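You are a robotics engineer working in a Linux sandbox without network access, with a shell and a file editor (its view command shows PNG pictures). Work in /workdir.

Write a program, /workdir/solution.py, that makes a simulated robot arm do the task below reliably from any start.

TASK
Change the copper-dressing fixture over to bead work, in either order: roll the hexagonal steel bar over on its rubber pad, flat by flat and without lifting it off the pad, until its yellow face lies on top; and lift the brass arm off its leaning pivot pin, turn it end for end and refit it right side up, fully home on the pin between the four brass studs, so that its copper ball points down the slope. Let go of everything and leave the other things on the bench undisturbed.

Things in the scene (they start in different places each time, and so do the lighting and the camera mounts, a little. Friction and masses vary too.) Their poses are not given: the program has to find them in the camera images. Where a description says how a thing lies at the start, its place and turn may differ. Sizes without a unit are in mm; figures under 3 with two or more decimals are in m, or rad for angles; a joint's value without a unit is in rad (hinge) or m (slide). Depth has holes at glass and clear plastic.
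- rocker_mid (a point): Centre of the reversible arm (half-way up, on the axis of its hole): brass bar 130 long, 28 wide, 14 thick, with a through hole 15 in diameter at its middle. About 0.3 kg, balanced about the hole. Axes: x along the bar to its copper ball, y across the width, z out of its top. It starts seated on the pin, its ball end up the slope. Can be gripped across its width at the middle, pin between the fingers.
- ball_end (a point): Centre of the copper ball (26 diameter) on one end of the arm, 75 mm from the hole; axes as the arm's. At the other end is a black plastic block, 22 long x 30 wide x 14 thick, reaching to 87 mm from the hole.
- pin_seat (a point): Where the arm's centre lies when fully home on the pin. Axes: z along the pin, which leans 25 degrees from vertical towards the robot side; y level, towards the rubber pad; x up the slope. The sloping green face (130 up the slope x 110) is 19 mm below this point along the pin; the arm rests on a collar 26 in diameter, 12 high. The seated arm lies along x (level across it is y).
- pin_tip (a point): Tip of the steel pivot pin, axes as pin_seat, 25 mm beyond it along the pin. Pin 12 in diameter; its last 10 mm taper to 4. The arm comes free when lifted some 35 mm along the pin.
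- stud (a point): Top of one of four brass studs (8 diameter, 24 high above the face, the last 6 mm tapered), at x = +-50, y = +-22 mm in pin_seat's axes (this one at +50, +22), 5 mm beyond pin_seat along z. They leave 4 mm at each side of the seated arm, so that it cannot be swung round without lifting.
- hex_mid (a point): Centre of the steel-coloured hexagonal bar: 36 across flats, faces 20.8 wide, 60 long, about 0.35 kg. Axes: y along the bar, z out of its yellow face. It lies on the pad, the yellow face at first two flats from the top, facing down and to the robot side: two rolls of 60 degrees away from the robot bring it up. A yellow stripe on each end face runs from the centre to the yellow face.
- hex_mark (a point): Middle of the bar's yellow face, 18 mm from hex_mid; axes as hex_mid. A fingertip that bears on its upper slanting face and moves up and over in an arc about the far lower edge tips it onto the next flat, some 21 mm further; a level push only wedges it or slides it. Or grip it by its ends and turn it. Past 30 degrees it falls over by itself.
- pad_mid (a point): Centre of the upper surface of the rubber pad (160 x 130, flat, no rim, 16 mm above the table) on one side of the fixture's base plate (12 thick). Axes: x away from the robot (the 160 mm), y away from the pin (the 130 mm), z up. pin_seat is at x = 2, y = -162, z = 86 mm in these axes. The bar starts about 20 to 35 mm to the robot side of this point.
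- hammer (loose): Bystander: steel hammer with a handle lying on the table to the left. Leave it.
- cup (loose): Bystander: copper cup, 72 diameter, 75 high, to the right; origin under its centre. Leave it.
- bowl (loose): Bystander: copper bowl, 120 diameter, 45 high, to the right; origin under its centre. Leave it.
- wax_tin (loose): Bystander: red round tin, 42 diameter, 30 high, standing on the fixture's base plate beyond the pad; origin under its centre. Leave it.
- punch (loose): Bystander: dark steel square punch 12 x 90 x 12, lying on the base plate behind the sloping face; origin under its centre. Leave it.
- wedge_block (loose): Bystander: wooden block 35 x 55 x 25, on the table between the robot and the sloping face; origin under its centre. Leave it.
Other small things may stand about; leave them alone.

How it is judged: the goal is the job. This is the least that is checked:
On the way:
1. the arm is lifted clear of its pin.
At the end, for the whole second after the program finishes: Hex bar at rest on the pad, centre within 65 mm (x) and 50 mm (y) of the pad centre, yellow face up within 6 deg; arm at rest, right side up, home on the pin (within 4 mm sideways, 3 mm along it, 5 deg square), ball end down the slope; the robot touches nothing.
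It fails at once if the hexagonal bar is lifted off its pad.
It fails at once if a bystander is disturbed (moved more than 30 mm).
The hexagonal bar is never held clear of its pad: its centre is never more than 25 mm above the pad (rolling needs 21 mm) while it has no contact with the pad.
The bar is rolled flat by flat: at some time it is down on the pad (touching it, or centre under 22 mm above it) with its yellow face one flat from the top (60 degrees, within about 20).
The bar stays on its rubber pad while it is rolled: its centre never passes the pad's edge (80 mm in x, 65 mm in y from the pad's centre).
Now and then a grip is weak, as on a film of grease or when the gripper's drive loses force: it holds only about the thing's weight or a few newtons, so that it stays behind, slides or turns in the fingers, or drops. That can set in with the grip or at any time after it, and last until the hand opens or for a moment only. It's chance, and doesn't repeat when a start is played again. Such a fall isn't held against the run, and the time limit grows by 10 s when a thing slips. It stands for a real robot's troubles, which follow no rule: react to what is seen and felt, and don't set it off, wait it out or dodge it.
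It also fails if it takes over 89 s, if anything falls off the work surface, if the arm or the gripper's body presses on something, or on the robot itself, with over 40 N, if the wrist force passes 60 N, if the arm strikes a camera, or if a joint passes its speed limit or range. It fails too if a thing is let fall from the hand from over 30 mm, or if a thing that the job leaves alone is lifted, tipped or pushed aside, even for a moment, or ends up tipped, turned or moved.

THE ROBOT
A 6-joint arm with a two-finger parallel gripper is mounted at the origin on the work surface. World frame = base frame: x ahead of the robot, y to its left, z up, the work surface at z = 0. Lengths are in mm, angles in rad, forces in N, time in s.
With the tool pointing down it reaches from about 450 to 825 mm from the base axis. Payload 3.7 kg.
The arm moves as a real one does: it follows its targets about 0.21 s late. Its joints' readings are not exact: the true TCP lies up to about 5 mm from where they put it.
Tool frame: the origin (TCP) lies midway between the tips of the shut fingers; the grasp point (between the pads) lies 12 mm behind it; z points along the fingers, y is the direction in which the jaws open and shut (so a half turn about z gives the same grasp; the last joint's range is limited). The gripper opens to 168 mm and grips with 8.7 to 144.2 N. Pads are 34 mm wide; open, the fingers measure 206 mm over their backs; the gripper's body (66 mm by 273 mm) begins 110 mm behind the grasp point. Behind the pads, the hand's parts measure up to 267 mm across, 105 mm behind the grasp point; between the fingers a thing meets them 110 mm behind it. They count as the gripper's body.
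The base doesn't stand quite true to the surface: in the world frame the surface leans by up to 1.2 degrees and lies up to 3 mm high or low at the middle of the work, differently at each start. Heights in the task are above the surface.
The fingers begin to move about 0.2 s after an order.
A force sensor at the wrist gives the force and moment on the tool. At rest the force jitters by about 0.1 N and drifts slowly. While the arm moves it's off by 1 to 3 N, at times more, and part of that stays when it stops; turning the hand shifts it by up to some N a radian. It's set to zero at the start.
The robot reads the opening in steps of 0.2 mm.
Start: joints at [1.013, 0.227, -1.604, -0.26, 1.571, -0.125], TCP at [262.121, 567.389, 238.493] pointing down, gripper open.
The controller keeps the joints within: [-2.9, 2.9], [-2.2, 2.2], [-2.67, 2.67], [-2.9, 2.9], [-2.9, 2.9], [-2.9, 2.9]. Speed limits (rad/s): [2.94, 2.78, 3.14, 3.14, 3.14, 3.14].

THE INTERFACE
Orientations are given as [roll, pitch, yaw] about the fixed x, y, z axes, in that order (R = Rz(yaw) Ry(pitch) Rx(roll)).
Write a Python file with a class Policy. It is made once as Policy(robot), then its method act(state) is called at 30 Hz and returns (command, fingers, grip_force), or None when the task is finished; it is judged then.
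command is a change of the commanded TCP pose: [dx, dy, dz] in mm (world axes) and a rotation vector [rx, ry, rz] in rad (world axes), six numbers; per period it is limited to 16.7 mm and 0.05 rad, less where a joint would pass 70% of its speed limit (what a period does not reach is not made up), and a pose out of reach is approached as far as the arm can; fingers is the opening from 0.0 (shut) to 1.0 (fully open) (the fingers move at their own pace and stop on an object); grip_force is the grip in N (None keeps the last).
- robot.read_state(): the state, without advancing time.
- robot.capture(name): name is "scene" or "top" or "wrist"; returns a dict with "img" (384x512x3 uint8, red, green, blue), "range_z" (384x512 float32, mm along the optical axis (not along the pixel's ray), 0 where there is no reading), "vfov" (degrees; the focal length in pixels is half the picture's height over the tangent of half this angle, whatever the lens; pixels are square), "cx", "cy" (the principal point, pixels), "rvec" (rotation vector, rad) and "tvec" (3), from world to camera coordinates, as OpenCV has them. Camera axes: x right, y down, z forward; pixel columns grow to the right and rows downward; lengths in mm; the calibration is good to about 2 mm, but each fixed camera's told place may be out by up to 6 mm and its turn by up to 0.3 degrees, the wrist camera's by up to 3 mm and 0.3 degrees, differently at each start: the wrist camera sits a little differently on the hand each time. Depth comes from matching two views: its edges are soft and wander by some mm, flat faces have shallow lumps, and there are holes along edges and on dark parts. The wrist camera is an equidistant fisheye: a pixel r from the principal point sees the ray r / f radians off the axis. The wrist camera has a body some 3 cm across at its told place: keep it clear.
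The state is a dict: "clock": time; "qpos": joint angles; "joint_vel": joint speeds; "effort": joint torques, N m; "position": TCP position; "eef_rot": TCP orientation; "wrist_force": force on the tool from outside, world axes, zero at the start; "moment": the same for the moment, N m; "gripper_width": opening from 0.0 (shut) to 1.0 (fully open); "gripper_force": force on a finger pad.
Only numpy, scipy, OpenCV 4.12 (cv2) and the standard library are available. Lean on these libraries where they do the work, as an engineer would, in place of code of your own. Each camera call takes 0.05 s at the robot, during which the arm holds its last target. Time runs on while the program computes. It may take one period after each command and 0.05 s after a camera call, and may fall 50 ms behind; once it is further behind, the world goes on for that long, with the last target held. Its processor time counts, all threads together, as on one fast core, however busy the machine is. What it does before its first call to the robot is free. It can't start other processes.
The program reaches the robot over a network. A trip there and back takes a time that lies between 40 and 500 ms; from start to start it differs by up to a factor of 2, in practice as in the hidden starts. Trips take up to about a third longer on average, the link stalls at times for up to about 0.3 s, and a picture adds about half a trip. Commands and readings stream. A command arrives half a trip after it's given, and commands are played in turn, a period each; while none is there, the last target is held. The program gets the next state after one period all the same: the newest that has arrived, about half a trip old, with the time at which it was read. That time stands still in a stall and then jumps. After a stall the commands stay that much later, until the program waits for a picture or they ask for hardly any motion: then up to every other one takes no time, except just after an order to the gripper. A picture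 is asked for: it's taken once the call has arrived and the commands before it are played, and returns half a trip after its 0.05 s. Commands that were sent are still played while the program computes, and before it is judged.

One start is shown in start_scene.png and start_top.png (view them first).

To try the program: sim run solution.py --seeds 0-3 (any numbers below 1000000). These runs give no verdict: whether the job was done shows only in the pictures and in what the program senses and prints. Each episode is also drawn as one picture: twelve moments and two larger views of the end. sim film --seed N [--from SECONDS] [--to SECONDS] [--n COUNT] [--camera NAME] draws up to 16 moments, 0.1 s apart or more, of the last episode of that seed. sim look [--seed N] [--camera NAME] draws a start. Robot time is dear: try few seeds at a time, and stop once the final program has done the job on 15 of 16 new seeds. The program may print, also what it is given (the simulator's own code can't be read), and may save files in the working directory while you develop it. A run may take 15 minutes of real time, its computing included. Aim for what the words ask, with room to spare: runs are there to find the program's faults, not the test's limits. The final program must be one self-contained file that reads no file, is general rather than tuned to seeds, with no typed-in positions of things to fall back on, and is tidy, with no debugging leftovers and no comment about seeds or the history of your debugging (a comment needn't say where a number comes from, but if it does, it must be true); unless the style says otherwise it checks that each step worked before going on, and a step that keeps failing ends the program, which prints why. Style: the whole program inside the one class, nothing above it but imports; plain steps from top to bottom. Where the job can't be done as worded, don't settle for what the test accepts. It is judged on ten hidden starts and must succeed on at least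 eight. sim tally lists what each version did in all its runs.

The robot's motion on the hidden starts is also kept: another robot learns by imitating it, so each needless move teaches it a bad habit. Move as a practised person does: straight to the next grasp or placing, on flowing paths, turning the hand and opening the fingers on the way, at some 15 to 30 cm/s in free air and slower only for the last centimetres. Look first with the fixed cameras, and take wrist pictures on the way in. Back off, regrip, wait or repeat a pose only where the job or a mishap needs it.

View /workdir/start_scene.png

View /workdir/start_top.png

```bash
cd /workdir; ls -la; sim --help; sim run --help; sim film --help; sim look --help; nproc; python3 -V
```

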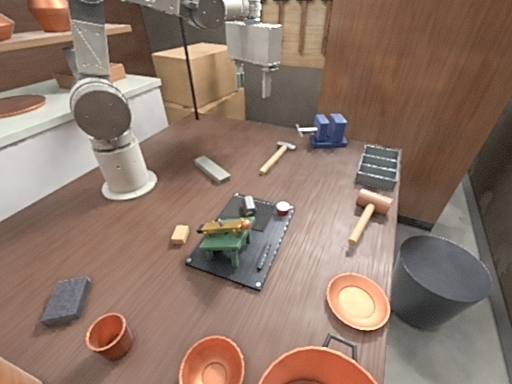

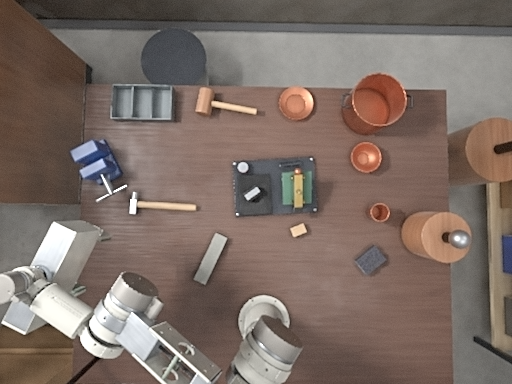

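```text
total 580
drwxr-xr-x  3 agent agent   4096 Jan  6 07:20 .
drwxr-xr-x 23 root  root    4096 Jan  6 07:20 ..
drwxr-xr-x  2 agent agent   4096 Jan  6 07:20 pics
-rw-r--r--  1 agent agent 293474 Jan  1  1970 start_scene.png
-rw-r--r--  1 agent agent 285628 Jan  1  1970 start_top.png
usage: sim [-h] {run,look,film,tally} ...

positional arguments:
  {run,look,film,tally}

options:
  -h, --help            show this help message and exit
usage: sim run [-h] [--seeds SEEDS] [--film] program

positional arguments:
  program

options:
  -h, --help     show this help message and exit
  --seeds SEEDS
  --film
usage: sim film [-h] [--seed SEED] [--from START] [--to STOP] [--n N]
                [--camera CAMERA]

options:
  -h, --help       show this help message and exit
  --seed SEED
  --from START
  --to STOP
  --n N
  --camera CAMERA
usage: sim look [-h] [--seed SEED] [--camera CAMERA]

options:
  -h, --help       show this help message and exit
  --seed SEED
  --camera CAMERA
4
Python 3.13.15
```

```bash
cd /workdir; mkdir -p data; cat > cap.py <<'E'
import numpy as np, pickle, time
class Policy:
    def __init__(s, robot):
        s.r=robot; s.n=0
    def act(s, st):
        d={}
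        for c in ("scene","top","wrist"):
            d[c]=s.r.capture(c); print(c, s.r.read_state()["clock"])
        d["st"]=st
        print(st)
        for c in ("scene","top","wrist"): print({k:v for k,v in d[c].items() if k not in("img","range_z")})
        import os
        n=len(os.listdir("/workdir/data"))
        pickle.dump(d,open(f"/workdir/data/s{n}.pkl","wb"))
        return None
E
time sim run cap.py --seeds 0-3; ls data pics; python3 -c "import matplotlib; print(1)"; pip list 2>/dev/null
```

```text
seed 0: ran (2.01 s)
  peaks (forces smoothed over 0.04 s; joint_speed as a share of its limit): {'wrist_N': 0.03, 'joint_speed': 0.0}
  printed:
    scene 0.1667
    top 0.4083
    wrist 0.625
    {'clock': 0.0, 'qpos': array([ 1.01289979,  0.22723535, -1.60423027, -0.2595297 ,  1.57080457,
           -0.12510703]), 'joint_vel': array([ 0.00186525, -0.00133564, -0.00352551, -0.00123431, -0.00326633,
           -0.00019387]), 'effort': array([-1.74768667e-01, -4.51977002e+01,  3.68618887e+01, -8.73378880e+00,
           -3.77735936e-02,  6.54350328e-03]), 'position': array([262.01166611, 567.21562057, 237.97424325]), 'eef_rot': array([-3.14144227e+00,  1.12966750e-03,  1.13800690e+00]), 'wrist_force': array([0., 0., 0.]), 'moment': array([-8.63071485e-05, -1.21436915e-03,  7.34584529e-04]), 'gripper_force': 0.0, 'gripper_width': 0.9998809665516011}
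    {'vfov': 74.0, 'cx': 253.2627991576179, 'cy': 192.4549220473324, 'rvec': array([ 2.22483844,  0.54591238, -0.2446997 ]), 'tvec': array([-484.96560048,  -69.82101556, 1018.03342721])}
    {'vfov': 62.18898195109681, 'cx': 257.0411109537007, 'cy': 187.94466083870907, 'rvec': array([ 2.15381961, -2.170758  ,  0.10624559]), 'tvec': array([  19.70682596,  551.21630834, 1211.25603296])}
    {'vfov': 61.11194250362027, 'cx': 254.33551101838424, 'cy': 195.6500445985146, 'rvec': array([-2.83668423,  0.62521861,  0.07607065]), 'tvec': array([-15.00293661, 577.06817241, 614.16138016])}
seed 1: ran (2.01 s)
  peaks (forces smoothed over 0.04 s; joint_speed as a share of its limit): {'wrist_N': 0.03, 'joint_speed': 0.0}
  printed:
    scene 0.1833
    top 0.3833
    wrist 0.6083
    {'clock': 0.0, 'qpos': array([ 1.01291025,  0.22722848, -1.60423425, -0.25953183,  1.57081687,
           -0.12509832]), 'joint_vel': array([-6.51129462e-04,  9.49420900e-04, -3.40003064e-03, -1.08387007e-05,
            3.97157465e-03,  3.16854358e-03]), 'effort': array([-7.27957055e-01, -4.44875678e+01,  3.70636221e+01, -8.79496480e+00,
           -4.79386127e-02,  1.51914440e-02]), 'position': array([262.00223915, 567.22004617, 237.97682882]), 'eef_rot': array([-3.14143071e+00,  1.12314486e-03,  1.13800865e+00]), 'wrist_force': array([0., 0., 0.]), 'moment': array([0.01407523, 0.00938294, 0.0053037 ]), 'gripper_force': 0.0, 'gripper_width': 0.9998809665516011}
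    {'vfov': 74.0, 'cx': 253.2627991576179, 'cy': 192.4549220473324, 'rvec': array([ 2.17841132,  0.51320076, -0.2643426 ]), 'tvec': array([-491.69000329,  -48.26032069, 1009.86835638])}
    {'vfov': 62.18898195109681, 'cx': 257.0411109537007, 'cy': 187.94466083870907, 'rvec': array([ 2.14778792, -2.19159987,  0.10777193]), 'tvec': array([  41.75653353,  547.43460334, 1235.19794439])}
    {'vfov': 61.11194250362027, 'cx': 254.33551101838424, 'cy': 195.6500445985146, 'rvec': array([-2.8366985 ,  0.62520887,  0.07608172]), 'tvec': array([-14.99822683, 577.07120783, 614.16222291])}
seed 2: ran (2.04 s)
  peaks (forces smoothed over 0.04 s; joint_speed as a share of its limit): {'wrist_N': 0.03, 'joint_speed': 0.0}
  printed:
    scene 0.2333
    top 0.45
    wrist 0.6917
    {'clock': 0.0, 'qpos': array([ 1.01290532,  0.2266268 , -1.60423476, -0.25952451,  1.57080088,
           -0.12509565]), 'joint_vel': array([-0.00125584, -0.00153142,  0.00224424,  0.00134991,  0.00211825,
           -0.00333759]), 'effort': array([-3.45100582e-02, -5.04646230e+01,  3.68223692e+01, -8.72254781e+00,
           -3.00169935e-02, -1.18509282e-02]), 'position': array([262.03071364, 567.25043627, 238.34787031]), 'eef_rot': array([-3.14152067e+00,  5.35933857e-04,  1.13800099e+00]), 'wrist_force': array([0., 0., 0.]), 'moment': array([-0.00021607,  0.00204482,  0.00154199]), 'gripper_force': 0.0, 'gripper_width': 0.9998809665516011}
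    {'vfov': 74.0, 'cx': 253.2627991576179, 'cy': 192.4549220473324, 'rvec': array([ 2.22761903,  0.54846312, -0.26536591]), 'tvec': array([-486.45737049,  -84.13124273, 1016.96521237])}
    {'vfov': 62.18898195109681, 'cx': 257.0411109537007, 'cy': 187.94466083870907, 'rvec': array([ 2.18350159, -2.15059513,  0.13760071]), 'tvec': array([   7.31615476,  553.7519942 , 1230.7749995 ])}
    {'vfov': 61.11194250362027, 'cx': 254.33551101838424, 'cy': 195.6500445985146, 'rvec': array([-2.83726787,  0.62536465,  0.07577635]), 'tvec': array([-15.02542418, 577.25496095, 614.2084368 ])}
seed 3: ran (1.9 s)
  peaks (forces smoothed over 0.04 s; joint_speed as a share of its limit): {'wrist_N': 0.03, 'joint_speed': 0.0}
  printed:
    scene 0.15
    top 0.325
    wrist 0.5583
    {'clock': 0.0, 'qpos': array([ 1.01289163,  0.22662617, -1.60423827, -0.25952557,  1.57080076,
           -0.12510017]), 'joint_vel': array([-0.00184769,  0.00197252,  0.0006843 ,  0.00198571, -0.00139517,
           -0.00209878]), 'effort': array([ 7.86974228e-01, -5.05525875e+01,  3.67967183e+01, -8.69631923e+00,
            4.01844855e-02, -2.27333373e-03]), 'position': array([262.03797334, 567.24596935, 238.34659712]), 'eef_rot': array([-3.14152056e+00,  5.37743837e-04,  1.13799182e+00]), 'wrist_force': array([0., 0., 0.]), 'moment': array([-0.01108065,  0.00173553,  0.00844706]), 'gripper_force': 0.0, 'gripper_width': 0.9998809665516011}
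    {'vfov': 74.0, 'cx': 253.2627991576179, 'cy': 192.4549220473324, 'rvec': array([ 2.22767402,  0.56508321, -0.23587332]), 'tvec': array([-485.63657008,  -98.07191891, 1017.72493096])}
    {'vfov': 62.18898195109681, 'cx': 257.0411109537007, 'cy': 187.94466083870907, 'rvec': array([ 2.18665366, -2.13716151,  0.09515838]), 'tvec': array([  29.94467923,  529.45572043, 1235.23253601])}
    {'vfov': 61.11194250362027, 'cx': 254.33551101838424, 'cy': 195.6500445985146, 'rvec': array([-2.83726094,  0.62538044,  0.07576748]), 'tvec': array([-15.03083418, 577.25258708, 614.21027909])}
4 run
data:
s0.pkl
s1.pkl
s2.pkl
s3.pkl

pics:

real	0m18.104s
user	0m0.066s
sys	0m0.031s
Traceback (most recent call last):
  File "<string>", line 1, in <module>
    import matplotlib; print(1)
    ^^^^^^^^^^^^^^^^^
ModuleNotFoundError: No module named 'matplotlib'
```

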